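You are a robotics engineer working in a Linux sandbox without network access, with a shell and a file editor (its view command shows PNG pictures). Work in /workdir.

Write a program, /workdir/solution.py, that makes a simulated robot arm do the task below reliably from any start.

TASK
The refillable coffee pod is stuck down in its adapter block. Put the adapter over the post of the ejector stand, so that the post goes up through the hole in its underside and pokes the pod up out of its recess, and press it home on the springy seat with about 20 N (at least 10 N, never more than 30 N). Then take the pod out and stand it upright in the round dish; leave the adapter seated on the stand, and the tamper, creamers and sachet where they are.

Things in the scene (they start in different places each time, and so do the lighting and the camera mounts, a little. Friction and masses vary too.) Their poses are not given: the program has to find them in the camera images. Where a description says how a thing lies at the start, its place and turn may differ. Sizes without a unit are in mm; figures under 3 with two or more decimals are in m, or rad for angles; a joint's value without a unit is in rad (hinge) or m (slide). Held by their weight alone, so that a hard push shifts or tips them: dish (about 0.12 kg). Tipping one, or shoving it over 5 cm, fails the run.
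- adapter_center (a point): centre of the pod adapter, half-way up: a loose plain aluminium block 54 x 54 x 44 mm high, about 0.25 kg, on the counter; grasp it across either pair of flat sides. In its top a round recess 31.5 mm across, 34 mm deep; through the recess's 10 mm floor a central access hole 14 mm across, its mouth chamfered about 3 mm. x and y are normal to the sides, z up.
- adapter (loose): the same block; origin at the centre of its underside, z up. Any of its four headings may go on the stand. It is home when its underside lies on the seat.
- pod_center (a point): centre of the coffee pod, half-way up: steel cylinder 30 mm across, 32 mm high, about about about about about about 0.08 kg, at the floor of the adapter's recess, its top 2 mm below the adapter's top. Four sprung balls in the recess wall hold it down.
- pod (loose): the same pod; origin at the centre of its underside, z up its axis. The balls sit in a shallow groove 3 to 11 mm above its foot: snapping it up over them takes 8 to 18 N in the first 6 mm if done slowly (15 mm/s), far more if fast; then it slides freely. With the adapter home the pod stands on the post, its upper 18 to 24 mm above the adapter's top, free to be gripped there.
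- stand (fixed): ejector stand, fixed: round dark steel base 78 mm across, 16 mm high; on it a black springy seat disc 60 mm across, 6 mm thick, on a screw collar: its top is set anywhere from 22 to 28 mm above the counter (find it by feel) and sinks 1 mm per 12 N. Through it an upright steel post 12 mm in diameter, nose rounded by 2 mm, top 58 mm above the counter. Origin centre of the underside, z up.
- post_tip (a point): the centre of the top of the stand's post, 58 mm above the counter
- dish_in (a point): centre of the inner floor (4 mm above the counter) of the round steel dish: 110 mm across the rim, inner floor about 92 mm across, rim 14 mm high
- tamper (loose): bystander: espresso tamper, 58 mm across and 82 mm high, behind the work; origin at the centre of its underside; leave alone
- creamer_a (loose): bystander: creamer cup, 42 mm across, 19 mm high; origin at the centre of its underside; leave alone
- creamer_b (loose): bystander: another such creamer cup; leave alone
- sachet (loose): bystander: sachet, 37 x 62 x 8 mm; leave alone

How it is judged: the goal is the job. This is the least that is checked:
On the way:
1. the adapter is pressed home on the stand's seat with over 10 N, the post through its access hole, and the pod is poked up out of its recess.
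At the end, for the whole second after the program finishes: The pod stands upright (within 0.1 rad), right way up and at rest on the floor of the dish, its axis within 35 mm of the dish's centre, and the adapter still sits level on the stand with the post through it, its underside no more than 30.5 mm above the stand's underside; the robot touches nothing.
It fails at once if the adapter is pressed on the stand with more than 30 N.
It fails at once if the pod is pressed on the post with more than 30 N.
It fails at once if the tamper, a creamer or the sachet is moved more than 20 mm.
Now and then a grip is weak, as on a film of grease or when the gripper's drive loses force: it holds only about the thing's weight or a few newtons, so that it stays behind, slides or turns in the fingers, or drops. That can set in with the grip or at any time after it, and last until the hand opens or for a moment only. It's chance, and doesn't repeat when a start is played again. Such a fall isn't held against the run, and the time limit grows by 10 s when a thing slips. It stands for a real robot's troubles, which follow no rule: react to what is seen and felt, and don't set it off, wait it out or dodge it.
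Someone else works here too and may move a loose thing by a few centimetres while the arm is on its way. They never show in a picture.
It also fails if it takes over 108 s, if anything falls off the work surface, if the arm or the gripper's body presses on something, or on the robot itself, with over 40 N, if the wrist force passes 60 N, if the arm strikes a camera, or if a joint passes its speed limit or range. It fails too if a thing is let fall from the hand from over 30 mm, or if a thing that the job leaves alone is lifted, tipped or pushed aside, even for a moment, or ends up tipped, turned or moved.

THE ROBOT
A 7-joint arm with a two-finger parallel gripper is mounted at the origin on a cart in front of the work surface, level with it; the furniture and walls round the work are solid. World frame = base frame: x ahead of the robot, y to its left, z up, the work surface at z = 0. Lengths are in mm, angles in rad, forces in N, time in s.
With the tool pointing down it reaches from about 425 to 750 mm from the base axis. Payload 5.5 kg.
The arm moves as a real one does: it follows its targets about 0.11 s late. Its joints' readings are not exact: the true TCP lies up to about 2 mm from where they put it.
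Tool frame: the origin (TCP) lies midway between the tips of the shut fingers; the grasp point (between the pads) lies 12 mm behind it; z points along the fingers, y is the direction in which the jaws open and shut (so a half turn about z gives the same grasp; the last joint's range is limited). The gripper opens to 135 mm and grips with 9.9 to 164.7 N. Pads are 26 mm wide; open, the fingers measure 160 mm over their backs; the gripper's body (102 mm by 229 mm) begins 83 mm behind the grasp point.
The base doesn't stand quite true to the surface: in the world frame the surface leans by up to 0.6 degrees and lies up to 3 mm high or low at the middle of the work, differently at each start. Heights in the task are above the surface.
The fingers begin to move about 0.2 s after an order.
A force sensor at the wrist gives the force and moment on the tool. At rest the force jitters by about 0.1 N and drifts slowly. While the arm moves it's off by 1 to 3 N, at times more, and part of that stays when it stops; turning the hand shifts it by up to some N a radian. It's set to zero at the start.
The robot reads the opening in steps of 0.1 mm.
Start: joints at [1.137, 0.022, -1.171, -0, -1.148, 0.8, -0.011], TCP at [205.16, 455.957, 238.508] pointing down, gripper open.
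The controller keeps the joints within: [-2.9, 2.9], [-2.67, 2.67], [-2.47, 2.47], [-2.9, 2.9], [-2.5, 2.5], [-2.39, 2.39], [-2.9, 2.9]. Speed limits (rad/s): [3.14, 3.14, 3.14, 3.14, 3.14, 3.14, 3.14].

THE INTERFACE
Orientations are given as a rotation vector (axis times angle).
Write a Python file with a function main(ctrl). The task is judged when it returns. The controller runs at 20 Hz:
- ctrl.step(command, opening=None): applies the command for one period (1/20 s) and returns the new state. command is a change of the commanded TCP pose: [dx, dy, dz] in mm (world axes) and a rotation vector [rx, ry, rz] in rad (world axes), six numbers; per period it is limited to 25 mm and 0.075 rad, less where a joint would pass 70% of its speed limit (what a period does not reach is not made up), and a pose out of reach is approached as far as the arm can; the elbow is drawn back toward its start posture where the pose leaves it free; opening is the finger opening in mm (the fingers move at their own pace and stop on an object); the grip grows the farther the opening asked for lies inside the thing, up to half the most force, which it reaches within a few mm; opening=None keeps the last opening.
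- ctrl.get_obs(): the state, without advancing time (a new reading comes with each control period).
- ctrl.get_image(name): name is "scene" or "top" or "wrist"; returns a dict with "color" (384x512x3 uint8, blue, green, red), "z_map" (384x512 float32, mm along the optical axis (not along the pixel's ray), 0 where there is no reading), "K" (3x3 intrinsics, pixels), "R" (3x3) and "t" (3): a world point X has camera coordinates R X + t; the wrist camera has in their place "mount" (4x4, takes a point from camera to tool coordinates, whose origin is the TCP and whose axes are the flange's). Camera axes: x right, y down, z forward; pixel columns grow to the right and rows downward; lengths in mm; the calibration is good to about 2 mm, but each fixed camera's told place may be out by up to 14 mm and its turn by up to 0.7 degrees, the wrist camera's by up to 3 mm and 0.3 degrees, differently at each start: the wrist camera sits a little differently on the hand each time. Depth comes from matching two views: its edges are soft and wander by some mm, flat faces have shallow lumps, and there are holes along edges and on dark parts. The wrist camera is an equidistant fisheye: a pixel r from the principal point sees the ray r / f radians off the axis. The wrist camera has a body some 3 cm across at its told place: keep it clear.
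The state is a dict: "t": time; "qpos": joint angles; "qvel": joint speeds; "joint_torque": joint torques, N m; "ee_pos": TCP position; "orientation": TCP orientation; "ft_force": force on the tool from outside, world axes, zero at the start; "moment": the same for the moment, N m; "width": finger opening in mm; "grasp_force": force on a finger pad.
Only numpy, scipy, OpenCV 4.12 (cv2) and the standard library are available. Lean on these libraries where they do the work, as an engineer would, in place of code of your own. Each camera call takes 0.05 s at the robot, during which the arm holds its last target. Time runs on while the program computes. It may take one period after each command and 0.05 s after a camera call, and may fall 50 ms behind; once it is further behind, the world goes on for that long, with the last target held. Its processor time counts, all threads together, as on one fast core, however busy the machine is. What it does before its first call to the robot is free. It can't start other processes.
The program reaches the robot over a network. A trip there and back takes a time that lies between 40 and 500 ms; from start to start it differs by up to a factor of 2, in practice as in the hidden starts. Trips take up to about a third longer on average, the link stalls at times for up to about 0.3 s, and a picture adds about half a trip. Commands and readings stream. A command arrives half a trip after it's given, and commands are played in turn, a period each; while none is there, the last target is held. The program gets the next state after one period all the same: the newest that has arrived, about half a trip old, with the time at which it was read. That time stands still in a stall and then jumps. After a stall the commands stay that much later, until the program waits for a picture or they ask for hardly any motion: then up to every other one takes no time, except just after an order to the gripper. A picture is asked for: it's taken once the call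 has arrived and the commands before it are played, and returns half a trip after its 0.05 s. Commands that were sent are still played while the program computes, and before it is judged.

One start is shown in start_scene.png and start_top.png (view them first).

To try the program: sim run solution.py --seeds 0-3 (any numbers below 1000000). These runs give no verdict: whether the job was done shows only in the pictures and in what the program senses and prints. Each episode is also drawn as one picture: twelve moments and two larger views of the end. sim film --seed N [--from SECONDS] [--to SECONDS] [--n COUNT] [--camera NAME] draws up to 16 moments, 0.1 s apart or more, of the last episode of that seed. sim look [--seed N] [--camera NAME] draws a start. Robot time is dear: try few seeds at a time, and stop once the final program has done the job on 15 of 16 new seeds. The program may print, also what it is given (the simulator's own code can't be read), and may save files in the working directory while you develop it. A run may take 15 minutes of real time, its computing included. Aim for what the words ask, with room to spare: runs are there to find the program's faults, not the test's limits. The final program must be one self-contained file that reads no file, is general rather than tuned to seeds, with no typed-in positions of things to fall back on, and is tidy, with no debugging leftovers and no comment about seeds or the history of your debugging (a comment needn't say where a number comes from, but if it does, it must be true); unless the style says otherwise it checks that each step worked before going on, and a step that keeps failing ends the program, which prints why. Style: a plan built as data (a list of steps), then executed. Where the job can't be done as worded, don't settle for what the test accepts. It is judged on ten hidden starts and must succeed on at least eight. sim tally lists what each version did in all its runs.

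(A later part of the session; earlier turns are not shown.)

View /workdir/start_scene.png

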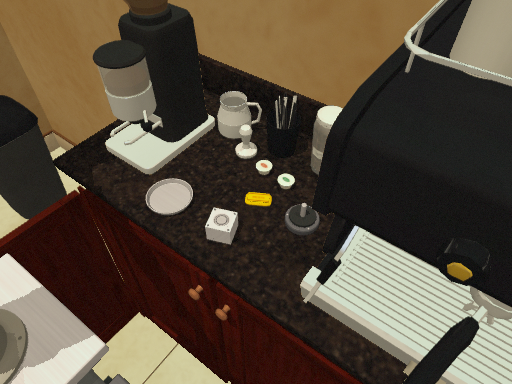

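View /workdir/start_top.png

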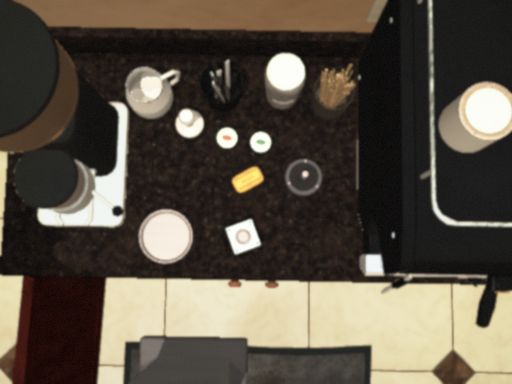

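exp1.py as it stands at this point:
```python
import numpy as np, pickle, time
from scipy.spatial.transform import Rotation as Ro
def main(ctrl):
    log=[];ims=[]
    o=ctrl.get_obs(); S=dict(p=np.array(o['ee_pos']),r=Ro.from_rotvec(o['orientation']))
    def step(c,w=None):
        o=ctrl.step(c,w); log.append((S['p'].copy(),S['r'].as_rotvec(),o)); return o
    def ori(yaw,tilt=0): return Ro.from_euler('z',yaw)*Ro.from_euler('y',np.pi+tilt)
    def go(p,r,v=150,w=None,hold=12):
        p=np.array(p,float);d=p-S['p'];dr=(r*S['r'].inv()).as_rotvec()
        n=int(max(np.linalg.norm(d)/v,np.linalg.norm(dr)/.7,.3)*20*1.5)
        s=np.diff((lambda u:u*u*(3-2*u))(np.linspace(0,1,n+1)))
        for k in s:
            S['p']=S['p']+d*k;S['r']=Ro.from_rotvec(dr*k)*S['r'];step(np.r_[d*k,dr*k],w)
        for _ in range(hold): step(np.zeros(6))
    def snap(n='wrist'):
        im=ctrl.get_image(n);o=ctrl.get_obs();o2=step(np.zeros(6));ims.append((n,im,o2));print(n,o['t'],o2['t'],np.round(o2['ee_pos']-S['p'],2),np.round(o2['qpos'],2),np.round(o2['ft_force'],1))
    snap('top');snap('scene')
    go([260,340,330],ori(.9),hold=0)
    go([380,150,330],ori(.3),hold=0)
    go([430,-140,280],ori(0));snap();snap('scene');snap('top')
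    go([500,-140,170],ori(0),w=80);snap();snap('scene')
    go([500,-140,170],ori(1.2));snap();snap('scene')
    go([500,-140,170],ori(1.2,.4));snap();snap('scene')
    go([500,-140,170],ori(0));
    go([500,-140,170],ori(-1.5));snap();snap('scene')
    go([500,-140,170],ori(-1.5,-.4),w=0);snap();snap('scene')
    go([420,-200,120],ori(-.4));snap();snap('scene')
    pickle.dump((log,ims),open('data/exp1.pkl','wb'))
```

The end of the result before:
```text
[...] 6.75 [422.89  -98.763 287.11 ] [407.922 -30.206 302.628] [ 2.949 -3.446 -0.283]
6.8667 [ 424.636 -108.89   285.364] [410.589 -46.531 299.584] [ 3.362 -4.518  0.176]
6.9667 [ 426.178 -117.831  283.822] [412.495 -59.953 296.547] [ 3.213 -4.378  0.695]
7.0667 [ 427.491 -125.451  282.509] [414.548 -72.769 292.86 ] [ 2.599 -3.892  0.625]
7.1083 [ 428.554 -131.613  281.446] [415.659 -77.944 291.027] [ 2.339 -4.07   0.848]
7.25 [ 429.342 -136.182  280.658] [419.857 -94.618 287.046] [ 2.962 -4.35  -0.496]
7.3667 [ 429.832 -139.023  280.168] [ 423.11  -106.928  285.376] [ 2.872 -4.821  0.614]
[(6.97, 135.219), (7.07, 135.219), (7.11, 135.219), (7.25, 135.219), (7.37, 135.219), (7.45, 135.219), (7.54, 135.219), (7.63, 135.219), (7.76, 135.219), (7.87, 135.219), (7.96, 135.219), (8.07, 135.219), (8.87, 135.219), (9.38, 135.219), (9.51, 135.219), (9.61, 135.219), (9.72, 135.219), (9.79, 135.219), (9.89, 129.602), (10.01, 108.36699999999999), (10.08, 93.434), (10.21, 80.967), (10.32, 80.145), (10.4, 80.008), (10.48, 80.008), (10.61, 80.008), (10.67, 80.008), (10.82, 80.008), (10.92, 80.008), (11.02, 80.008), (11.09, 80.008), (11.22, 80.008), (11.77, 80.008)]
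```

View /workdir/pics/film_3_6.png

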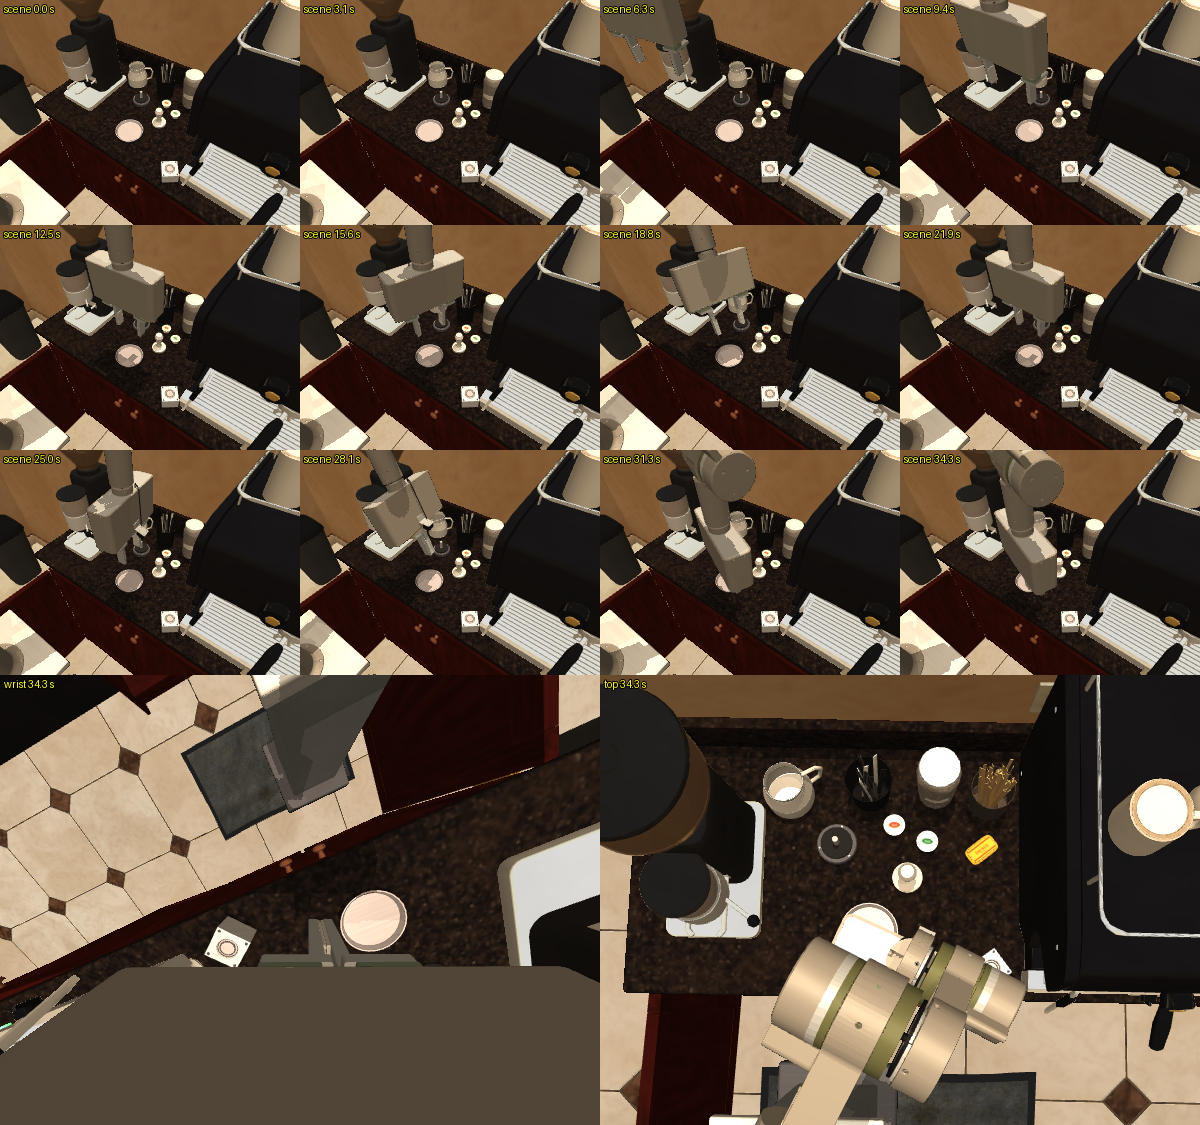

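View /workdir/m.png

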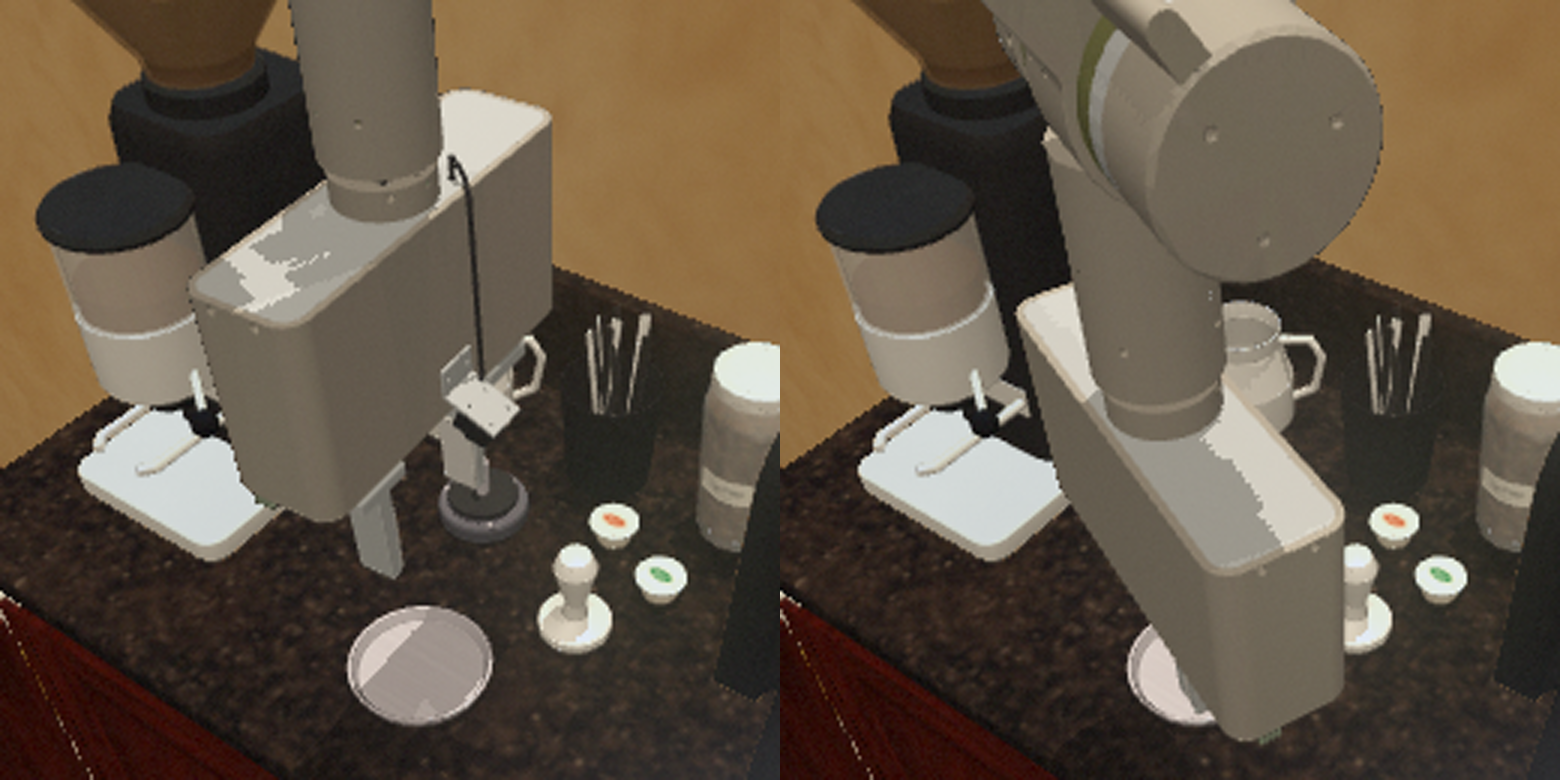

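```bash
cd /workdir; cat > geo.py <<'E'
import pickle,numpy as np,cv2
from scipy.spatial.transform import Rotation as Ro
log,ims=pickle.load(open('data/exp1.pkl','rb'))
def cloud(im):
  z=im['z_map'];v,u=np.mgrid[:384,:512];K=im['K']
  P=np.dstack([(u-K[0,2])/K[0,0]*z,(v-K[1,2])/K[1,1]*z,z]);return (P-im['t'])@im['R']
bg={n:im for n,im,o in ims[:2]}
A=[];B=[]
for n,im,o in ims[2:]:
  if n=='wrist':continue
  W=cloud(im);z=im['z_map'];m=(z>0)&(z<bg[n]['z_map']-25);m=cv2.erode(m.astype('u1'),np.ones((3,3)))>0
  R=Ro.from_rotvec(o['orientation']);T=R.inv().apply(W[m]-o['ee_pos'])
  A.append(T); 
  if abs(o['qpos'][3])<.05: B.append(Ro.from_euler('z',o['qpos'][6]).apply(T))
def pl(T,a,b,name):
  im=np.zeros((700,600,3),'u1')
  for x in range(-300,301,50): cv2.line(im,(x+300,0),(x+300,700),(70,70,70));cv2.putText(im,str(x),(x+300,690),0,.35,(0,255,255))
  for y in range(0,700,50): cv2.line(im,(0,y),(600,y),(70,70,70));cv2.putText(im,str(y-650),(0,y),0,.35,(0,255,255))
  u=(T[:,a]+300).astype(int);v=(T[:,b]+650).astype(int);k=(u>=0)&(u<600)&(v>=0)&(v<700);im[v[k],u[k]]=255
  cv2.putText(im,name,(50,20),0,.6,(0,0,255));return im
A=np.vstack(A);B=np.vstack(B);A=A[A[:,2]>-330]
cv2.imwrite('m.png',np.vstack([np.hstack([pl(A,0,2,'tool x'),pl(A,1,2,'tool y')]),np.hstack([pl(B,0,2,'l6 x'),pl(B,1,2,'l6 y')])]))
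W=cloud(bg['top'])[bg['top']['z_map']>0]
for y in range(-370,-450,-10):
  print(y,[int(np.max(W[(abs(W[:,1]-y)<5)&(abs(W[:,0]-x)<10),2],initial=0)) for x in range(340,700,20)])
E
python3 geo.py
```

View /workdir/m.png

```text
-370 [0, 0, 18, 53, 62, 61, 49, 25, 17, 18, 16, 19, 18, 22, 20, 17, 17, 17]
-380 [0, 0, 15, 36, 58, 45, 29, 19, 17, 16, 15, 18, 20, 20, 21, 17, 14, 17]
-390 [0, 0, 18, 24, 46, 28, 20, 18, 18, 17, 22, 379, 380, 20, 22, 19, 19, 18]
-400 [0, 0, 22, 447, 456, 462, 467, 469, 465, 465, 466, 468, 463, 465, 466, 467, 467, 467]
-410 [0, 0, 22, 446, 459, 462, 468, 468, 466, 465, 465, 465, 465, 466, 467, 467, 468, 466]
-420 [0, 0, 102, 435, 456, 462, 467, 465, 463, 501, 464, 463, 462, 462, 462, 463, 464, 464]
-430 [0, 0, 109, 436, 452, 459, 463, 506, 502, 509, 508, 507, 506, 504, 504, 506, 505, 505]
-440 [0, 0, 306, 436, 450, 458, 511, 509, 491, 487, 494, 493, 495, 493, 496, 500, 497, 477]
```

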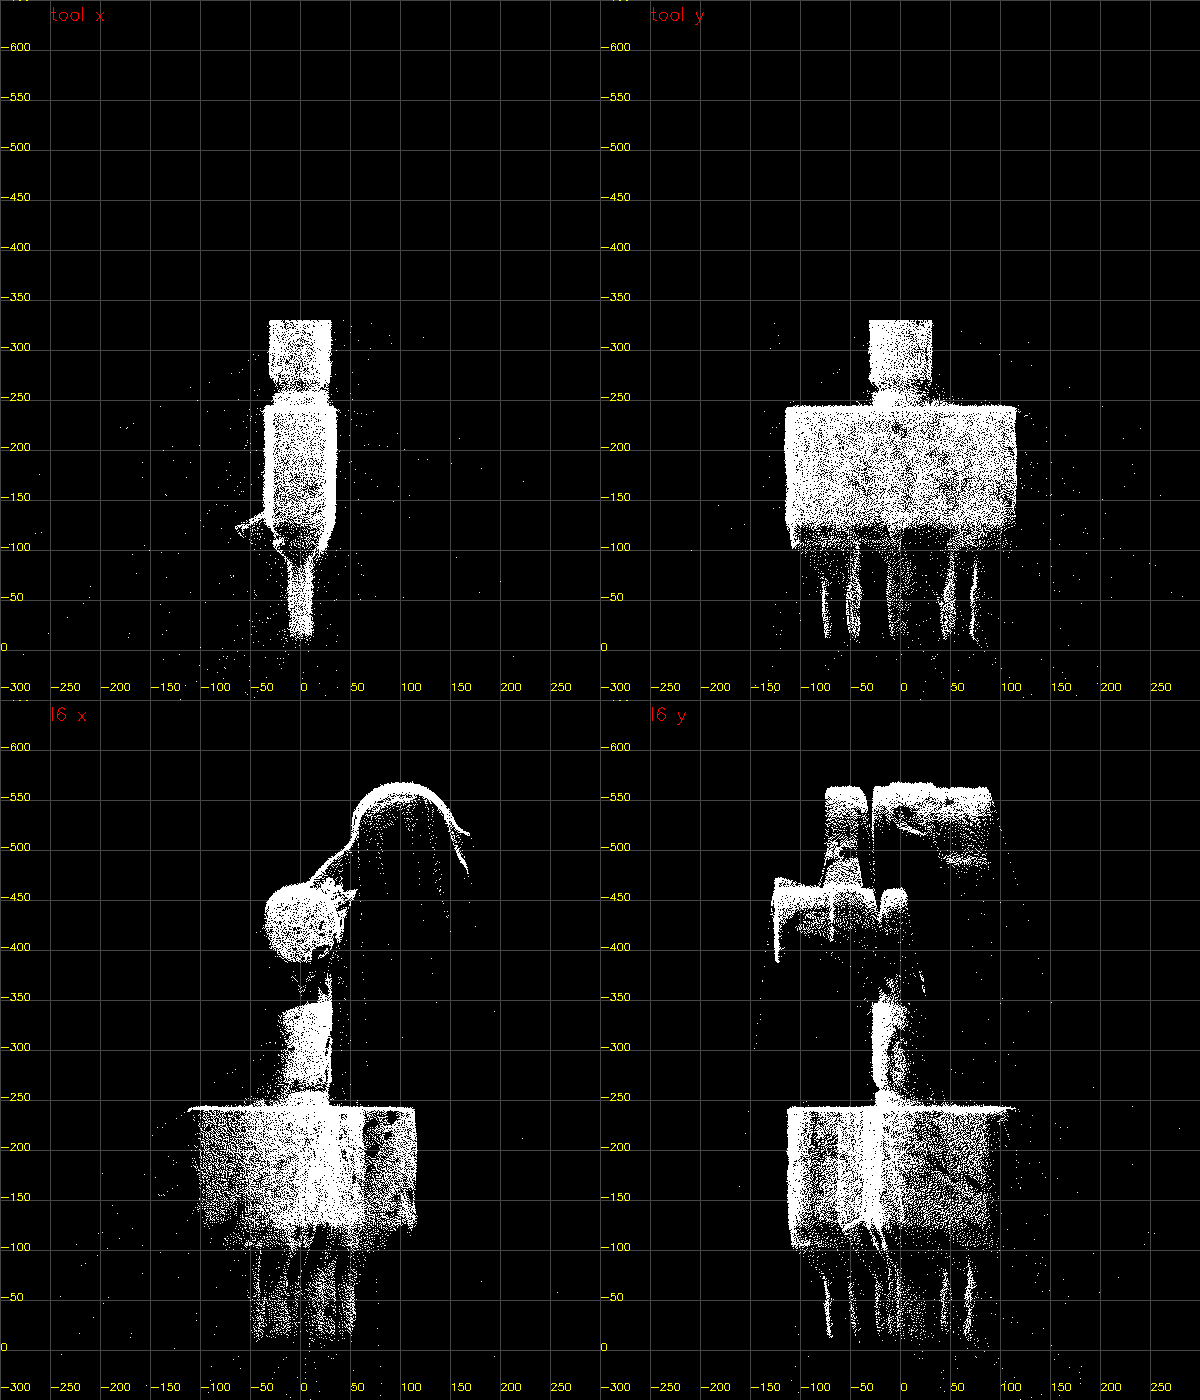

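```bash
cd /workdir; cat > v0.py <<'E'
import pickle,numpy as np,cv2,glob,time
from scipy.spatial.transform import Rotation as Ro
np.set_printoptions(precision=2,suppress=True,linewidth=160)
def cloud(im):
  z=im['z_map'];v,u=np.mgrid[:384,:512];K=im['K']
  P=np.dstack([(u-K[0,2])/K[0,0]*z,(v-K[1,2])/K[1,1]*z,z]);return (P-im['t'])@im['R']
def plane(P):
  P=P[(abs(P[:,2])<35)&(P[:,0]>380)&(P[:,0]<750)&(abs(P[:,1])<400)][::5]
  A=np.c_[P[:,:2],np.ones(len(P))];c=np.array([0,0,np.median(P[:,2])])
  for tol in (12,8,5,3,3):
    k=abs(P[:,2]-A@c)<tol;c=np.linalg.lstsq(A[k],P[k,2],rcond=None)[0]
  return c,np.std((P[:,2]-A@c)[k])
T=[]
for f in sorted(glob.glob('data/cap_*.pkl')):
  im=pickle.load(open(f,'rb'))['top'];W=cloud(im);k=im['z_map']>0;P=W[k];C=im['color'][k]
  c,s=plane(P);print(np.degrees(c[:2]),c@[550,-150,1],s)
  h=P[:,2]-P[:,:2]@c[:2]-c[2];o=np.argsort(h);P,h,C=P[o],h[o],C[o]
  H=np.full((140,180),-99.);G=np.zeros((140,180,3),'u1');i=((760-P[:,0])/3).astype(int);j=((120-P[:,1])/3).astype(int)
  ok=(i>=0)&(i<140)&(j>=0)&(j<180);H[i[ok],j[ok]]=h[ok];G[i[ok],j[ok]]=C[ok]
  hh=cv2.applyColorMap(np.clip((H+10)*3.5,0,255).astype('u1'),cv2.COLORMAP_TURBO);hh[H<-50]=0
  T.append(cv2.resize(np.hstack([G,hh]),None,fx=1.7,fy=1.7,interpolation=0))
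cv2.imwrite('m.png',np.vstack([np.hstack(T[i:i+3]) for i in range(0,12,3)]))
log,ims=pickle.load(open('data/exp1.pkl','rb'))
T=[]
for n,im,o in ims:
  if n!='wrist':continue
  z=im['z_map'];v,u=np.mgrid[:384,:512];K=im['K'];a=(u-K[0,2])/K[0,0];b=(v-K[1,2])/K[1,1];r=np.hypot(a,b)+1e-9
  P=np.dstack([a*np.tan(r)/r*z,b*np.tan(r)/r*z,z])@im['mount'][:3,:3].T+im['mount'][:3,3]
  W=P@Ro.from_rotvec(o['orientation']).as_matrix().T+o['ee_pos']
  c,s=plane(W[z>0]);print('wrist',np.degrees(c[:2]),c@[500,-150,1],s)
  H=W[...,2]-W[...,:2]@c[:2]-c[2]
  hh=cv2.applyColorMap(np.clip((H+10)*3.5,0,255).astype('u1'),cv2.COLORMAP_TURBO);hh[z==0]=0;T.append(hh)
cv2.imwrite('h.png',np.vstack([np.hstack(T[i:i+3]) for i in (0,3)]))
E
python3 v0.py
```

View /workdir/m.png

View /workdir/h.png

```text
[-0.65  0.36] -1.5293220947624722 1.6551176322554124
[0.07 0.37] 9.923686873845218 1.6514329830691483
[0.29 0.54] 7.014955678928955 1.666042372366949
[ 0.36 -0.17] 7.092708875542474 1.6792948465671693
[-0.72 -0.07] -4.628147370483184 1.6426139473059442
[-0.24  0.49] -8.549879455876434 1.663803265703587
[-0.23 -0.35] 13.60773707114314 1.6517991420983964
[1.09 0.44] -1.7185239887348072 1.6300445904715863
[ 0.01 -0.14] 9.093569734607462 1.6491423968113996
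[-0.25 -0.27] -1.3589609312430981 1.6717065930348605
[-0.35  0.85] 1.9388108372261197 1.6626548242159913
[-0.2  -0.18] -1.8816244996319986 1.6491364150297023
wrist [-0.26  0.05] 4.939500307381305 0.956541793123053
wrist [-0.27  0.06] 5.108517898547596 0.8478226131556882
wrist [-0.35  0.26] 5.092258534751268 0.8834579294372704
wrist [-0.54  0.57] 5.4209740090382885 1.0983533306309763
wrist [-0.49 -0.08] 5.159948947250279 0.8778447102660953
wrist [-0.67 -0.11] 5.03643350843104 0.9447707136067642
wrist [-0.24 -0.03] 5.514099059293676 0.8576885591243021
```

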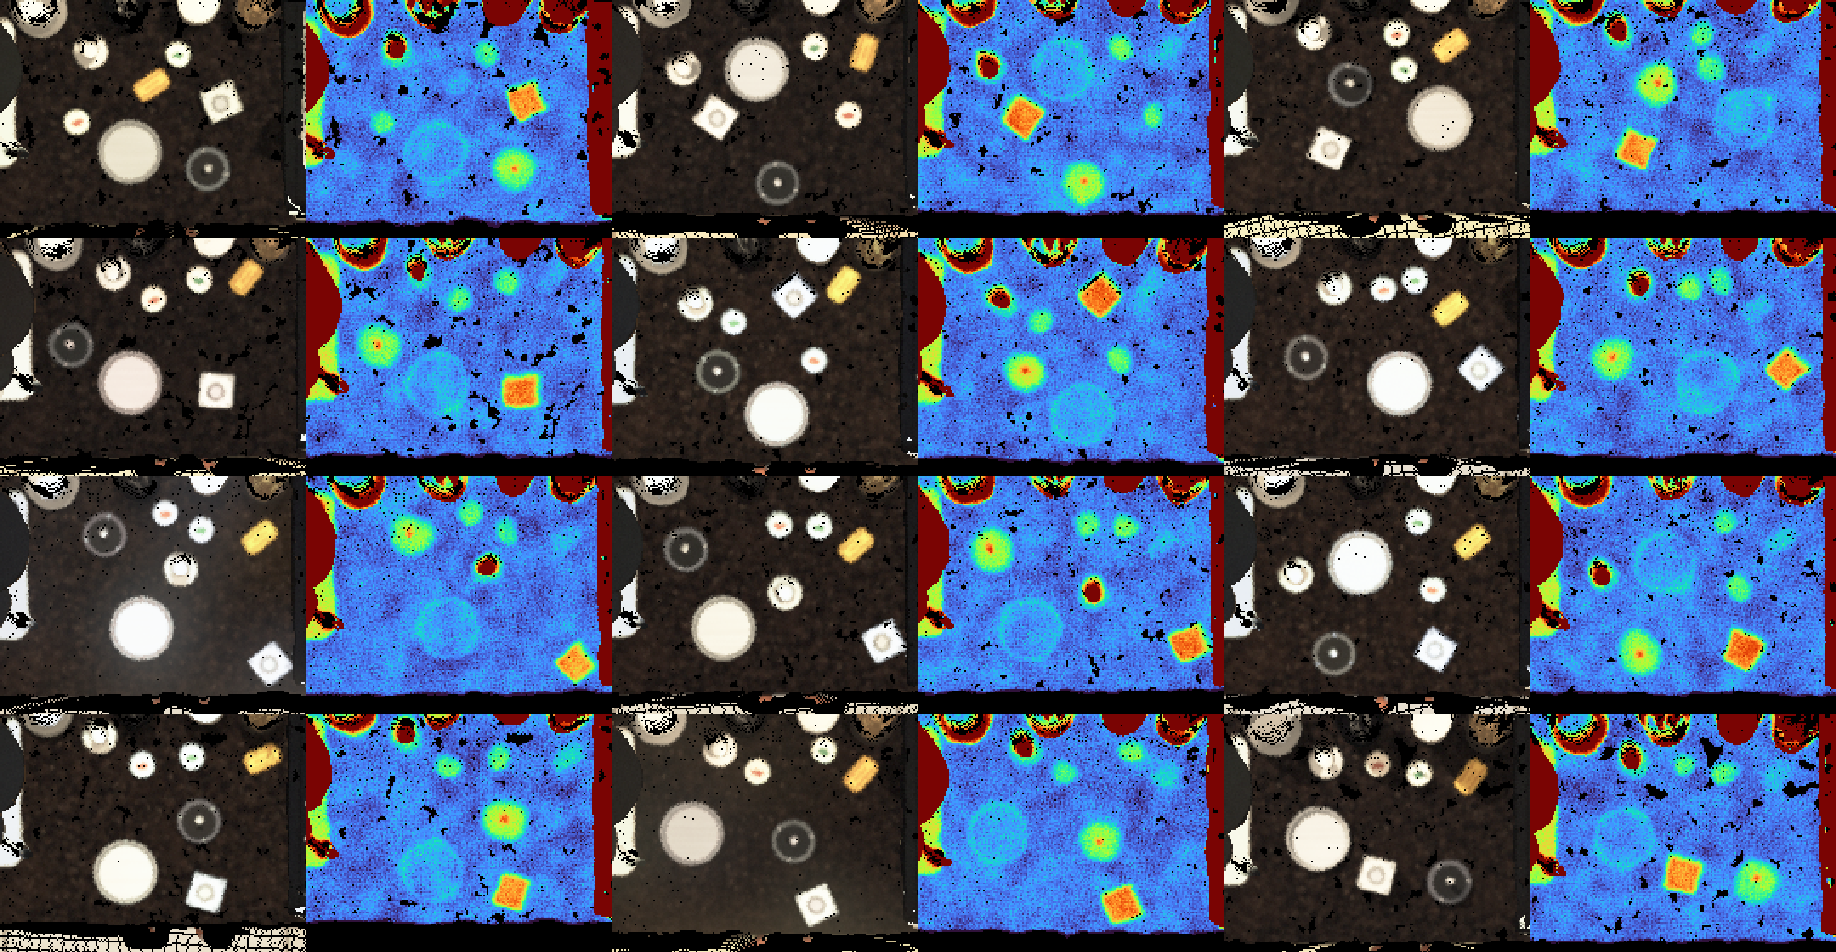

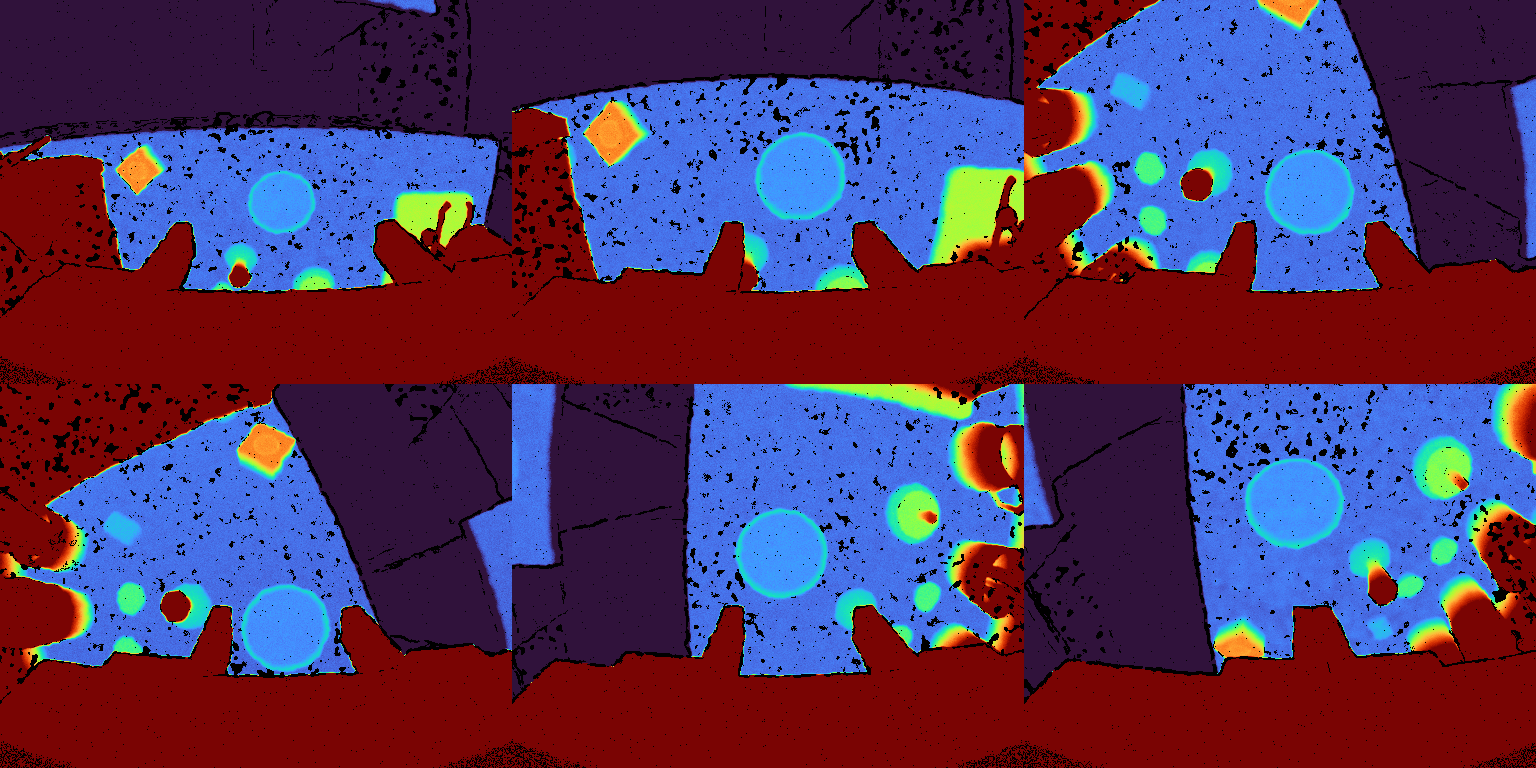

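```bash
cd /workdir; cat > solution.py <<'E'
"""Eject the coffee pod from its adapter on the stand, then stand it in the dish.

The job is the list PLAN at the end of the file. Lengths are mm, angles rad, forces N.
A hand pose is (x, y, z, yaw, lean): the grasp point, the turn about the vertical, and
the lean about the jaw axis, which keeps the bulky wrist away from tall furniture.
"""
from collections import Counter, namedtuple
from types import SimpleNamespace

import cv2
import numpy as np
from scipy import ndimage
from scipy.optimize import least_squares
from scipy.spatial.transform import Rotation

cv2.setNumThreads(1)

ADAPTER_WIDTH, ADAPTER_HEIGHT, ADAPTER_FLOOR = 54.0, 44.0, 10.0
POD_WIDTH, POD_HEIGHT, SNAP_TRAVEL = 30.0, 32.0, 6.0
POST_TOP, SEAT_LOWEST, SEAT_HIGHEST, SEAT_STIFFNESS = 58.0, 22.0, 28.0, 12.0
DISH_FLOOR = 4.0
PRESS_FORCE = 20.0

PERIOD = 0.05
PAD_DEPTH = 12.0                    # from the grasp point to the fingertips
SQUEEZE = 8.0                       # opening asked for inside a thing, for the full grip
ADAPTER_BITE = 22.0                 # fingertips below the adapter's top
CARRY_HEIGHT = POST_TOP + 14.0      # of the adapter's underside
WANTED_GAP, LEAST_GAP = 28.0, 6.0   # between the hand and the furniture


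class StepFailed(Exception):
    """A step's check did not pass."""


def require(condition, reason):
    if not condition:
        raise StepFailed(reason)


def unit(angle):
    return np.stack([np.cos(angle), np.sin(angle)], axis=-1)


def wrap(angle, period=2 * np.pi):
    return (angle + period / 2) % period - period / 2


def tool_rotation(poses):
    poses = np.asarray(poses)
    return Rotation.from_euler("ZY", poses[..., 3:] + [0.0, np.pi])


def shifted(pose, dx=0.0, dy=0.0, dz=0.0):
    return pose + [dx, dy, dz, 0.0, 0.0]


def curve(start, bend, end, s):
    """Poses at the fractions s of a quadratic Bezier curve."""
    s = np.asarray(s)[:, None]
    return (1 - s) ** 2 * start + 2 * s * (1 - s) * bend + s ** 2 * end


# ---------------------------------------------------------------- seeing

GRID_CELL = 2.5
GRID_ORIGIN = np.array([250.0, -560.0])     # the grid spans the arm's reach ahead
GRID_SHAPE = (232, 400)


def fit_plane(points, tolerances):
    """Coefficients of z = a x + b y + c, from the points ever closer to the plane."""
    design = np.c_[points[:, :2], np.ones(len(points))]
    plane = np.array([0.0, 0.0, np.median(points[:, 2])])
    for tolerance in tolerances:
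        near = np.abs(points[:, 2] - design @ plane) < tolerance
        require(near.sum() > 30, "too few depth readings on a flat face")
        plane = np.linalg.lstsq(design[near], points[near, 2], rcond=None)[0]
    return plane


class View:
    """One picture as world points, with their heights above the counter."""

    def __init__(self, image, rotation, position, fisheye):
        self.K, self.fisheye = image["K"], fisheye
        self.rotation, self.position = rotation, position
        self.grey = cv2.cvtColor(image["color"], cv2.COLOR_BGR2GRAY).astype(np.float32)
        rows, cols = np.nonzero(image["z_map"])
        rays = (np.c_[cols, rows] - self.K[:2, 2]) / np.diag(self.K)[:2]
        if fisheye:
            angle = np.maximum(np.hypot(*rays.T), 1e-9)
            rays *= (np.tan(angle) / angle)[:, None]
        local = np.c_[rays, np.ones(len(rays))] * image["z_map"][rows, cols, None]
        self.points = local @ rotation.T + position
        self.shades = self.grey[rows, cols]

    def keep(self, chosen):
        self.points, self.shades = self.points[chosen], self.shades[chosen]

    def find_counter(self):
        level = (np.abs(self.points[:, 2]) < 30) & (self.points[:, 0] > GRID_ORIGIN[0])
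        dark = self.shades < 100
        require((level & dark).sum() > 500, "the counter is not in view")
        self.plane = fit_plane(self.points[level & dark][::4], (12, 8, 5, 3, 3))
        self.heights = self.points[:, 2] - self.counter(self.points[:, :2])

    def counter(self, xy):
        return xy @ self.plane[:2] + self.plane[2]

    def distances(self, xy):
        return np.hypot(*(self.points[:, :2] - xy).T)

    def shade_at(self, points):
        """Grey levels where the world points appear in the picture."""
        local = (points - self.position) @ self.rotation
        rays = local[..., :2] / local[..., 2:]
        if self.fisheye:
            slope = np.maximum(np.linalg.norm(rays, axis=-1, keepdims=True), 1e-9)
            rays *= np.arctan(slope) / slope
        pixels = rays * np.diag(self.K)[:2] + self.K[:2, 2]
        return ndimage.map_coordinates(self.grey, [pixels[..., 1], pixels[..., 0]], order=1)

    def relief(self):
        """Height (NaN where unseen) and grey level of the top point in each grid cell."""
        cells = np.floor((self.points[:, :2] - GRID_ORIGIN) / GRID_CELL + 0.5).astype(int)
        inside = np.flatnonzero(((cells >= 0) & (cells < GRID_SHAPE)).all(axis=1))
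        order = inside[np.argsort(self.heights[inside])]
        height, shade = np.full(GRID_SHAPE, np.nan), np.zeros(GRID_SHAPE)
        height[tuple(cells[order].T)] = self.heights[order]
        shade[tuple(cells[order].T)] = self.shades[order]
        return height, shade


def overhead_view(image):
    """The fixed camera's view, its pose corrected so that the counter lies at z = 0."""
    rotation = image["R"].T
    position = -rotation @ image["t"]
    told = View(image, rotation, position, fisheye=False)
    told.find_counter()
    levelling = Rotation.from_rotvec([-told.plane[1], told.plane[0], 0.0]).as_matrix()
    position = position - [0.0, 0.0, told.counter(position[:2])]
    view = View(image, levelling @ rotation, position, fisheye=False)
    view.find_counter()
    return view


def wrist_view(image, state, mount_error):
    """The wrist camera's view without the hand itself."""
    tool = Rotation.from_rotvec(state["orientation"]).as_matrix()
    mount = image["mount"]
    position = state["ee_pos"] + tool @ (mount[:3, 3] - mount_error)
    view = View(image, tool @ mount[:3, :3], position, fisheye=True)
    x, y, z = ((view.points - state["ee_pos"]) @ tool).T
    finger = (np.abs(x) < 20) & (z < 6) & (np.abs(np.abs(y) - state["width"] / 2 - 9) < 11)
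    view.keep(~finger & (z > -70))
    view.find_counter()
    return view


# How each thing looks from above: rings of (radii, heights, grey levels) about its axis.
BRIGHT, DARK, ANY = (95, 256), (-1, 150), (-1, 256)
LOOKS = {
    "adapter": [((0, 24), (38, 53), BRIGHT), ((42, 48), (-np.inf, 32), ANY)],
    "stand": [((12, 27), (16, 36), DARK), ((29, 35), (8, 30), ANY), ((45, 51), (-8, 8), ANY)],
    "dish": [((0, 42), (-3, 11), BRIGHT), ((46, 53), (0, 20), BRIGHT),
             ((59, 65), (-8, 8), (-1, 110))],
}


def search(view, name, near=None, within=np.inf, least_score=0.6):
    """The place whose surroundings best match the looks of the named thing."""
    height, shade = view.relief()
    seen = np.isfinite(height).astype(np.float32)
    score = np.ones(GRID_SHAPE)
    for (inner, outer), (low, high), (darkest, brightest) in LOOKS[name]:
        half = int(outer / GRID_CELL)
        radius = GRID_CELL * np.hypot(*np.mgrid[-half:half + 1, -half:half + 1])
        ring = ((radius >= inner) & (radius <= outer)).astype(np.float32)
        ring /= ring.sum()
        fits = (height > low) & (height < high) & (shade > darkest) & (shade < brightest)
        share = cv2.filter2D(fits.astype(np.float32), -1, ring, borderType=cv2.BORDER_CONSTANT)
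        score *= share / np.maximum(cv2.filter2D(seen, -1, ring), 0.35)
    places = GRID_ORIGIN + GRID_CELL * np.moveaxis(np.indices(GRID_SHAPE), 0, -1)
    if near is not None:
        score[np.linalg.norm(places - near, axis=-1) > within] = 0.0
    require(score.max() > least_score, f"the {name} is not to be seen")
    patches, _ = ndimage.label(score > 0.93 * score.max())
    return places[patches == patches.flat[score.argmax()]].mean(axis=0)


def find_edges(view, outline, normals, span):
    """Points where the picture darkens most on crossing the outline outward."""
    offsets = np.linspace(-span, span, 41)
    profiles = view.shade_at(outline[:, None] + offsets[:, None] * normals[:, None])
    fall = -ndimage.gaussian_filter1d(profiles, 0.5 / (span / 20), axis=1, order=1, mode="nearest")
    best = fall.argmax(axis=1)
    clear = (fall.max(axis=1) / (span / 20) > 8) & (best > 1) & (best < 39)
    return outline + offsets[best, None] * normals, clear


def measure_adapter(view, xy):
    """Centre, heading and slope of the adapter's top face near xy."""
    distance = view.distances(xy)
    rim = view.points[(distance > 18) & (distance < 25) & (view.heights > 30)]
    require(len(rim) > 60, "the adapter is not where it should be")
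    top = np.median(rim[:, 2])
    near = view.points[(distance < 44) & (view.shades > BRIGHT[0])]
    near = near[np.abs(near[:, 2] - top) < 9]
    on_top = np.hypot(*(near[:, :2] - xy).T)
    plane = fit_plane(near[(on_top > 17) & (on_top < 25)], (9, 4, 2, 1.2))
    face = near[np.abs(near[:, 2] - near[:, :2] @ plane[:2] - plane[2]) < 2.5]
    centre, sides, degrees = cv2.minAreaRect(face[:, :2].astype(np.float32))
    require(np.abs(np.array(sides) - ADAPTER_WIDTH).max() < 10, "the adapter's top is not in view")
    fit = np.array([*centre, np.radians(degrees)])

    side = np.repeat(np.arange(4) * np.pi / 2, 15)
    along = np.tile(np.linspace(-21, 21, 15), 4)[:, None]
    for span in (4.0, 2.0):
        out, across = unit(fit[2] + side), unit(fit[2] + side + np.pi / 2)
        outline = fit[:2] + out * ADAPTER_WIDTH / 2 + across * along
        edges, clear = find_edges(view, np.c_[outline, outline @ plane[:2] + plane[2]],
                                  np.c_[out, out @ plane[:2]], span)
        if clear.sum() < 20:
            break

        def misfit(guess):
            reach = ((edges[:, :2] - guess[:2]) * unit(guess[2] + side)).sum(axis=1)
            return np.r_[(reach - ADAPTER_WIDTH / 2)[clear], 0.3 * (guess[:2] - centre)]

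        fit = least_squares(misfit, fit, loss="cauchy", f_scale=0.5).x
    top = fit[:2] @ plane[:2] + plane[2]
    return SimpleNamespace(xy=fit[:2], heading=fit[2], top=top, height=top - view.counter(fit[:2]),
                           slope=np.hypot(*(plane[:2] - view.plane[:2])))


def measure_disc(view, xy, z, radius, spans):
    """Centre of a level bright disc, from its outline in the picture."""
    out = np.c_[unit(np.linspace(0, 2 * np.pi, 48, endpoint=False)), np.zeros(48)]
    for span in spans:
        edges, clear = find_edges(view, np.r_[xy, z] + radius * out, out, span)
        require(clear.sum() > 12, "a round outline is not to be seen")
        xy = least_squares(lambda c: np.hypot(*(edges[clear, :2] - c).T) - radius, xy,
                           loss="cauchy", f_scale=0.5).x
    return xy


def measure_post(view, xy):
    """Centre of the post's tip near xy."""
    tip = (view.distances(xy) < 13) & (np.abs(view.heights - POST_TOP + 1) < 4)
    require(tip.sum() > 12, "the post is not to be seen")
    xy = view.points[tip, :2].mean(axis=0)
    return measure_disc(view, xy, view.counter(xy) + POST_TOP - 1.0, 5.7, (3.0, 1.5))


def measure_pod(view, xy):
    """Centre and height of the top of a pod that stands upright near xy."""
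    close = view.points[view.distances(xy) < 22]
    require(len(close) > 60, "the pod is not where it should be")
    face = close[np.abs(close[:, 2] - np.percentile(close[:, 2], 85)) < 2.5]
    centre, sides, _ = cv2.minAreaRect(face[:, :2].astype(np.float32))
    require(np.abs(np.array(sides) - POD_WIDTH).max() < 6, "no upright pod is to be seen")
    xy, top = np.array(centre), np.median(face[:, 2])
    return SimpleNamespace(xy=xy, top=top, height=top - view.counter(xy))


# ---------------------------------------------------------------- keeping clear

def hand_spheres(camera):
    """Spheres (x, y, z, radius) in the tool frame that outline the hand above the fingers."""
    rim = [(x, y) for x in (-35, 35) for y in np.linspace(-115, 115, 9)] + [(0, -115), (0, 115)]
    body = [(x, y, z, 0) for x, y in rim for z in (-95, -170, -245)]
    body += [(0, y, -95, 0) for y in np.linspace(-85, 85, 5)]
    bracket, neck = (-50, 0, -120, 25), (0, 0, -330, 35)
    return np.array(body + [bracket, neck, (*camera, 24)], dtype=float)


# The wrist's drums do not turn with the hand: (toward the base, to the left, along the tool, radius).
WRIST_SPHERES = np.array([(0, 0, -420, 45), (0, -50, -420, 45), (0, -100, -420, 50),
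                          (100, 50, -515, 65), (100, -35, -515, 65)], dtype=float)
FINGER_SPHERES = np.array([(0, y, z, 13) for y in (-42, 0, 42) for z in (-13, -50)], dtype=float)


class Surroundings:
    """Distance to whatever stands on the counter, and hand poses and routes chosen by it."""

    CELL = 3 * GRID_CELL

    def __init__(self, view, adapter_xy, camera):
        view_heights, _ = view.relief()
        height = np.nan_to_num(view_heights).clip(0, None).astype(np.float32)
        height = cv2.medianBlur(cv2.morphologyEx(height, cv2.MORPH_CLOSE, np.ones((5, 5))), 3)
        column_row = np.round((adapter_xy - GRID_ORIGIN) / GRID_CELL).astype(int)[::-1]
        loose = cv2.circle(np.zeros(GRID_SHAPE, np.uint8), column_row.tolist(), 18, 1, -1)
        height[(loose > 0) & (height < 60)] = 0.0
        height = ndimage.median_filter(height, 3)[::3, ::3]
        levels = np.arange(0.0, 640.0, self.CELL)
        solid = (height[..., None] > levels) & (height[..., None] > 9)
        self.distance = ndimage.distance_transform_edt(~solid, sampling=self.CELL) - self.CELL / 2
        self.origin = np.r_[GRID_ORIGIN, 0.0]
        self.hand = hand_spheres(camera)

    def gap_at(self, points):
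        cells = np.moveaxis((points - self.origin) / self.CELL, -1, 0)
        return ndimage.map_coordinates(self.distance, cells, order=1, mode="nearest")

    def gaps(self, poses):
        """Clearance of the hand with the wrist, and of the fingers; and the wrist's place."""
        axes = tool_rotation(poses).as_matrix().transpose(0, 2, 1)
        tcp = poses[:, :3] + PAD_DEPTH * axes[:, 2]
        wrist = tcp + WRIST_SPHERES[0, 2] * axes[:, 2]
        left = np.cross(wrist * [1, 1, 0], axes[:, 2])
        left /= np.linalg.norm(left, axis=1, keepdims=True)
        wrist_axes = np.stack([np.cross(left, axes[:, 2]), left, axes[:, 2]], axis=1)

        def gap(spheres, frame):
            return (self.gap_at(tcp[:, None] + spheres[:, :3] @ frame) - spheres[:, 3]).min(axis=1)

        return (np.minimum(gap(self.hand, axes), gap(WRIST_SPHERES, wrist_axes)),
                gap(FINGER_SPHERES, axes), wrist)

    def cost(self, poses):
        """Penalty for crowding, for the limits of reach, and for the last joint's range."""
        body, fingers, wrist = self.gaps(poses)
        radius = np.hypot(wrist[:, 0], wrist[:, 1])
        twist = np.abs(poses[:, 3] - np.arctan2(wrist[:, 1], wrist[:, 0]))
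        excesses = [(WANTED_GAP - body) / 6, (12 - fingers) / 10, (400 - radius) / 20,
                    (radius - 715) / 10, (twist - 2.2) / 0.05]
        return sum(np.maximum(excess, 0) ** 2 for excess in excesses)

    def best_turn(self, places, yaws, leans, last_yaw):
        """Cost, yaw and lean of the best hand attitude for working at the given places.

        A place is (x, y, z, offset along the hand's yaw).
        """
        turns = np.array([(yaw, lean) for yaw in yaws for lean in leans])
        cost = 0.5 * np.abs(turns[:, 0] - last_yaw) + np.abs(turns[:, 1]) * np.where(turns[:, 1] > 0, 5, 8)
        cost += np.max([self.cost(np.c_[place[:2] + place[3] * unit(turns[:, 0]),
                                        np.full(len(turns), place[2]), turns])
                        for place in np.array(places)], axis=0)
        return cost.min(), *turns[cost.argmin()]

    def best_bend(self, start, end, load):
        """Control point of the best curve between two poses.

        load is how far a carried thing hangs below the grasp point, or None. It is
        steered round other things rather than over them where there is room.
        """
        s = np.linspace(0, 1, 21)[1:-1]
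        middle = (start + end) / 2
        if load is None and self.cost(curve(start, middle, end, s)).max() < 0.1:
            return middle
        offsets = np.array([(x, y, z) for x in range(-200, 201, 67) for y in range(-200, 201, 67)
                            for z in (0, 90)] + [(0, 0, 0)], dtype=float)
        bends = np.array([np.r_[middle[:3] + offset, pose[3:]]
                          for offset in offsets for pose in (start, middle, end)])
        poses = np.concatenate([curve(start, bend, end, s) for bend in bends])
        cost = self.cost(poses)
        if load is not None:
            underside = poses[:, :3] - [0, 0, load]
            for corner in 30 * np.c_[unit(np.arange(6) * np.pi / 3), np.zeros(6)]:
                cost += np.maximum(12 - self.gap_at(underside + corner), 0) ** 2 / 10
            cost += 0.04 * np.maximum(35 - self.gap_at(underside * [1, 1, 0]), 0)
        detour = np.linalg.norm((bends - middle) * [1, 1, 2, 30, 30], axis=1)
        return bends[(cost.reshape(len(bends), -1).mean(axis=1) + detour / 1000).argmin()]


# ---------------------------------------------------------------- moving

class Arm:
    """Streams poses to the controller and keeps its newest state."""

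    def __init__(self, ctrl):
        self.ctrl = ctrl
        self.state = ctrl.get_obs()
        self.tcp = np.array(self.state["ee_pos"])
        self.rotation = Rotation.from_rotvec(self.state["orientation"])
        x_axis = self.rotation.apply([1, 0, 0])
        self.pose = np.r_[self.grasp_point(), np.arctan2(-x_axis[1], -x_axis[0]), 0.0]
        self.opening = None
        self.force_zero = np.zeros(3)
        self.mount_error = np.zeros(3)

    def grasp_point(self):
        """Where the newest reading puts the grasp point."""
        rotation = Rotation.from_rotvec(self.state["orientation"])
        return self.state["ee_pos"] - rotation.apply([0, 0, PAD_DEPTH])

    def force(self):
        return self.state["ft_force"] - self.force_zero

    def send(self, pose):
        rotation = tool_rotation(pose)
        tcp = pose[:3] + rotation.apply([0, 0, PAD_DEPTH])
        command = np.r_[tcp - self.tcp, (rotation * self.rotation.inv()).as_rotvec()]
        self.state = self.ctrl.step(command, self.opening)
        self.pose, self.tcp, self.rotation = pose, tcp, rotation

    def hold(self, seconds):
        """Stays put and returns the mean force."""
        forces = []
        for _ in range(round(seconds / PERIOD)):
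            self.send(self.pose)
            forces.append(self.force())
        return np.mean(forces, axis=0)

    def move(self, end, speed=200.0, bend=None, check=None):
        """Eases to a pose, straight or along a curve, calling check after each period."""
        start = self.pose
        bend = (start + end) / 2 if bend is None else bend
        legs = np.abs(np.diff(curve(start, bend, end, np.linspace(0, 1, 11)), axis=0))
        length = np.linalg.norm(legs[:, :3], axis=1).sum()
        seconds = max(length / speed, np.sqrt(length / 200), legs[:, 3].sum() / 0.8,
                      legs[:, 4].sum() / 0.3, 0.2)
        phase = np.linspace(0, np.pi, int(seconds / PERIOD) + 2)[1:]
        for pose in curve(start, bend, end, (1 - np.cos(phase)) / 2):
            self.send(pose)
            if check:
                check()

    def settle(self):
        """Waits until the readings show the arm at rest at its target."""
        for _ in range(60):
            before = self.state
            self.send(self.pose)
            elapsed = self.state["t"] - before["t"]
            still = np.linalg.norm(self.state["ee_pos"] - before["ee_pos"]) < 2.5 * elapsed
            if still and np.linalg.norm(self.state["ee_pos"] - self.tcp) < 2.5:
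                return
        raise StepFailed("the arm does not reach its target")

    def catch_up(self):
        """Waits until the readings are newer than every command sent so far."""
        self.hold(0.2)
        self.ctrl.get_image("wrist")
        self.hold(PERIOD)

    def zero_force(self):
        self.force_zero = self.force_zero + self.hold(0.25)

    def set_fingers(self, opening):
        """Orders an opening and waits until the fingers reach it or bear on something."""
        self.opening = opening
        closing = opening < self.state["width"]
        for _ in range(60):
            self.send(self.pose)
            if abs(self.state["width"] - opening) < 1.5 or (closing and self.state["grasp_force"] > 30):
                break
        self.hold(0.15)

    def look(self):
        self.settle()
        image = self.ctrl.get_image("wrist")
        self.hold(PERIOD)
        return wrist_view(image, self.state, self.mount_error)

    def creep_down(self, z, speed, lead, stop_force):
        """Lowers the grasp point to z unless the force reaches stop_force first.

        The target never runs more than lead ahead of the newest reading, which bounds
        the force whatever the delay on the link. Returns the greatest upward force.
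        """
        sag = self.grasp_point()[2] - self.pose[2]
        peak, idle = 0.0, 0
        while self.pose[2] > z + 1e-6 and peak < stop_force and idle < 40:
            room = self.pose[2] - (self.grasp_point()[2] - sag - lead)
            drop = np.clip(min(room, self.pose[2] - z), 0.0, speed * PERIOD)
            idle = idle + 1 if drop < 0.01 else 0
            self.send(shifted(self.pose, dz=-drop))
            peak = max(peak, self.force()[2])
        return peak
E
cat > exp2.py <<'E'
import sys,pickle,time
exec(open('/workdir/solution.py').read())
np.set_printoptions(precision=2,suppress=True,linewidth=160)
class Rec:
    def __init__(s,c): s.c=c;s.log=[];s.ims=[];s.pend=None
    def get_obs(s): return s.c.get_obs()
    def step(s,a,w=None):
        o=s.c.step(a,w);s.log.append((a,w,o))
        if s.pend: s.ims.append((*s.pend,o));s.pend=None
        return o
    def get_image(s,n):
        im=s.c.get_image(n);s.pend=(n,im);return im
def run(ctrl):
    arm=Arm(ctrl);top=overhead_view(ctrl.get_image('top'))
    A,S,D=[search(top,n) for n in('adapter','stand','dish')];print(A,S,D)
    sur=Surroundings(top,A,(91,-20,-194));arm.opening=80
    def go(p,load=None):
        b=sur.best_bend(arm.pose,p,load);print('go',arm.state['t'],p,sur.gaps(curve(arm.pose,b,p,np.linspace(0,1,30)))[0].min());arm.move(p,bend=b)
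    go(np.r_[S,200,0,0]);v=arm.look();S2=search(v,'stand');A2=search(v,'adapter');print(S2,A2);sur.origin[:2]+=S2-S
    print(measure_post(v,S2));a=measure_adapter(v,A2);print(a)
    yaw=wrap(a.heading,np.pi/2)
    go(np.r_[a.xy,a.top+35,yaw,0]);v=arm.look();a=measure_adapter(v,search(v,'adapter'));print(a)
    yaw=wrap(a.heading,np.pi/2)
    arm.move(np.r_[a.xy,a.top+30,yaw,0]);arm.move(np.r_[a.xy,a.top-10,yaw,0],60);arm.look();arm.zero_force();arm.set_fingers(46);print(arm.state,arm.hold(.3))
    arm.move(shifted(arm.pose,dz=72));v=arm.look();print(measure_adapter(v,arm.pose[:2]),arm.grasp_point(),arm.force())
    go(np.r_[S2+45*unit(0.),arm.pose[2],0,0],34);v=arm.look();a=measure_adapter(v,arm.pose[:2]);p=measure_post(v,S2);print(a,p,arm.grasp_point())
    gap=a.height-44-58;z0=arm.pose[2]-gap
    arm.move(shifted(arm.pose,*(p-a.xy)));arm.move(shifted(arm.pose,dz=-gap+4));arm.look();arm.zero_force()
    n=len(ctrl.log);cz=[]
    send=arm.send
    def s2(p):
        send(p);cz.append((arm.state['t'],p[2]-z0,arm.grasp_point()[2]-z0,*arm.force()))
    arm.send=s2
    arm.creep_down(z0-6,4,1.5,8);arm.hold(.6)
    if arm.force()[2]<6:
        arm.creep_down(z0-24,4,2,22);arm.hold(.5);arm.creep_down(z0-40,3,1.2,6);arm.hold(1)
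        for k in range(3):
            if arm.force()[2]<16: arm.move(shifted(arm.pose,dz=-.5));arm.hold(1)
    for c in cz[::3]:print(np.array(c))
    arm.move(shifted(arm.pose,dz=1.5));arm.set_fingers(80);arm.move(shifted(arm.pose,dz=65));v=arm.look();a=measure_adapter(v,p);print(a);q=measure_pod(v,p);print(q)
    arm.move(np.r_[q.xy,a.top+17,0,0],60);arm.settle();arm.set_fingers(22);print(arm.hold(.3));arm.move(shifted(arm.pose,dz=30),30);arm.look()
    go(np.r_[D+S2-S,arm.pose[2],0,0],30);v=arm.look();print(search(v,'dish'))
    arm.move(np.r_[arm.pose[:2],v.counter(arm.pose[:2])+4+40,0,0]);arm.look();arm.zero_force();arm.creep_down(20,5,1.5,4);arm.set_fingers(60);arm.move(shifted(arm.pose,dz=60));arm.look()
def main(c):
    r=Rec(c)
    try: run(r)
    except Exception:
        import traceback;print(traceback.format_exc())
    pickle.dump((r.log,r.ims),open('data/exp2.pkl','wb'))
E
cat > t1.py <<'E'
from solution import *
import pickle,glob,time
np.set_printoptions(precision=2,suppress=True,linewidth=160)
for f in sorted(glob.glob('data/cap_*.pkl')):
  t=time.time();v=overhead_view(pickle.load(open(f,'rb'))['top'])
  r=[search(v,n,least_score=.8) for n in LOOKS];t1=time.time();s=Surroundings(v,r[0],(91,-20,-194));t2=time.time()
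  a=np.array([205,456,250,1.15,0]);e=np.r_[r[1],200,0,0];b=s.best_bend(a,e,None);t3=time.time()
  print(r,np.degrees(v.plane[:2]),b,s.gaps(curve(a,b,e,np.linspace(0,1,30)))[0].min().round(),np.round([t1-t,t2-t1,t3-t2],2))
E
python3 t1.py
```

```text
[array([ 595.29, -273.53]), array([ 476.67, -255.28]), array([ 505.71, -117.5 ])] [0.05 0.03] [408.83 168.36 225.     0.57   0.  ] 13.0 [0.21 0.13 0.05]
[array([557.5 , -71.25]), array([ 442.22, -179.17]), array([ 642.19, -142.81])] [ 0.03 -0.01] [391.61 206.42 225.     0.57   0.  ] 66.0 [0.18 0.13 0.05]
[array([488.16, -79.47]), array([ 605.71, -117.5 ]), array([ 545.  , -274.29])] [0.04 0.  ] [406.36  36.25 225.     1.15   0.  ] 30.0 [0.19 0.11 0.05]
[array([ 478.95, -252.24]), array([561.25,  -2.5 ]), array([ 495.  , -104.29])] [0.   0.03] [183.12 294.75 315.     0.57   0.  ] -4.0 [0.19 0.11 0.05]
[array([ 670.74, -198.46]), array([536.25, -67.5 ]), array([ 462.5 , -169.29])] [-0.04 -0.03] [371.62 128.25 225.     1.15   0.  ] 28.0 [0.2  0.11 0.05]
[array([ 529.67, -343.83]), array([550.  , -38.21]), array([ 506.25, -203.75])] [-0.04 -0.  ] [378.5   75.89 315.     1.15   0.  ] -1.0 [0.21 0.1  0.04]
Traceback (most recent call last):
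  File "/workdir/t1.py", line 6, in <module>
    r=[search(v,n,least_score=.8) for n in LOOKS];t1=time.time();s=Surroundings(v,r[0],(91,-20,-194));t2=time.time()
       ~~~~~~^^^^^^^^^^^^^^^^^^^^
  File "/workdir/solution.py", line 187, in search
    require(score.max() > least_score, f"the {name} is not to be seen")
    ~~~~~~~^^^^^^^^^^^^^^^^^^^^^^^^^^^^^^^^^^^^^^^^^^^^^^^^^^^^^^^^^^^^
  File "/workdir/solution.py", line 38, in require
    raise StepFailed(reason)
solution.StepFailed: the adapter is not to be seen
```

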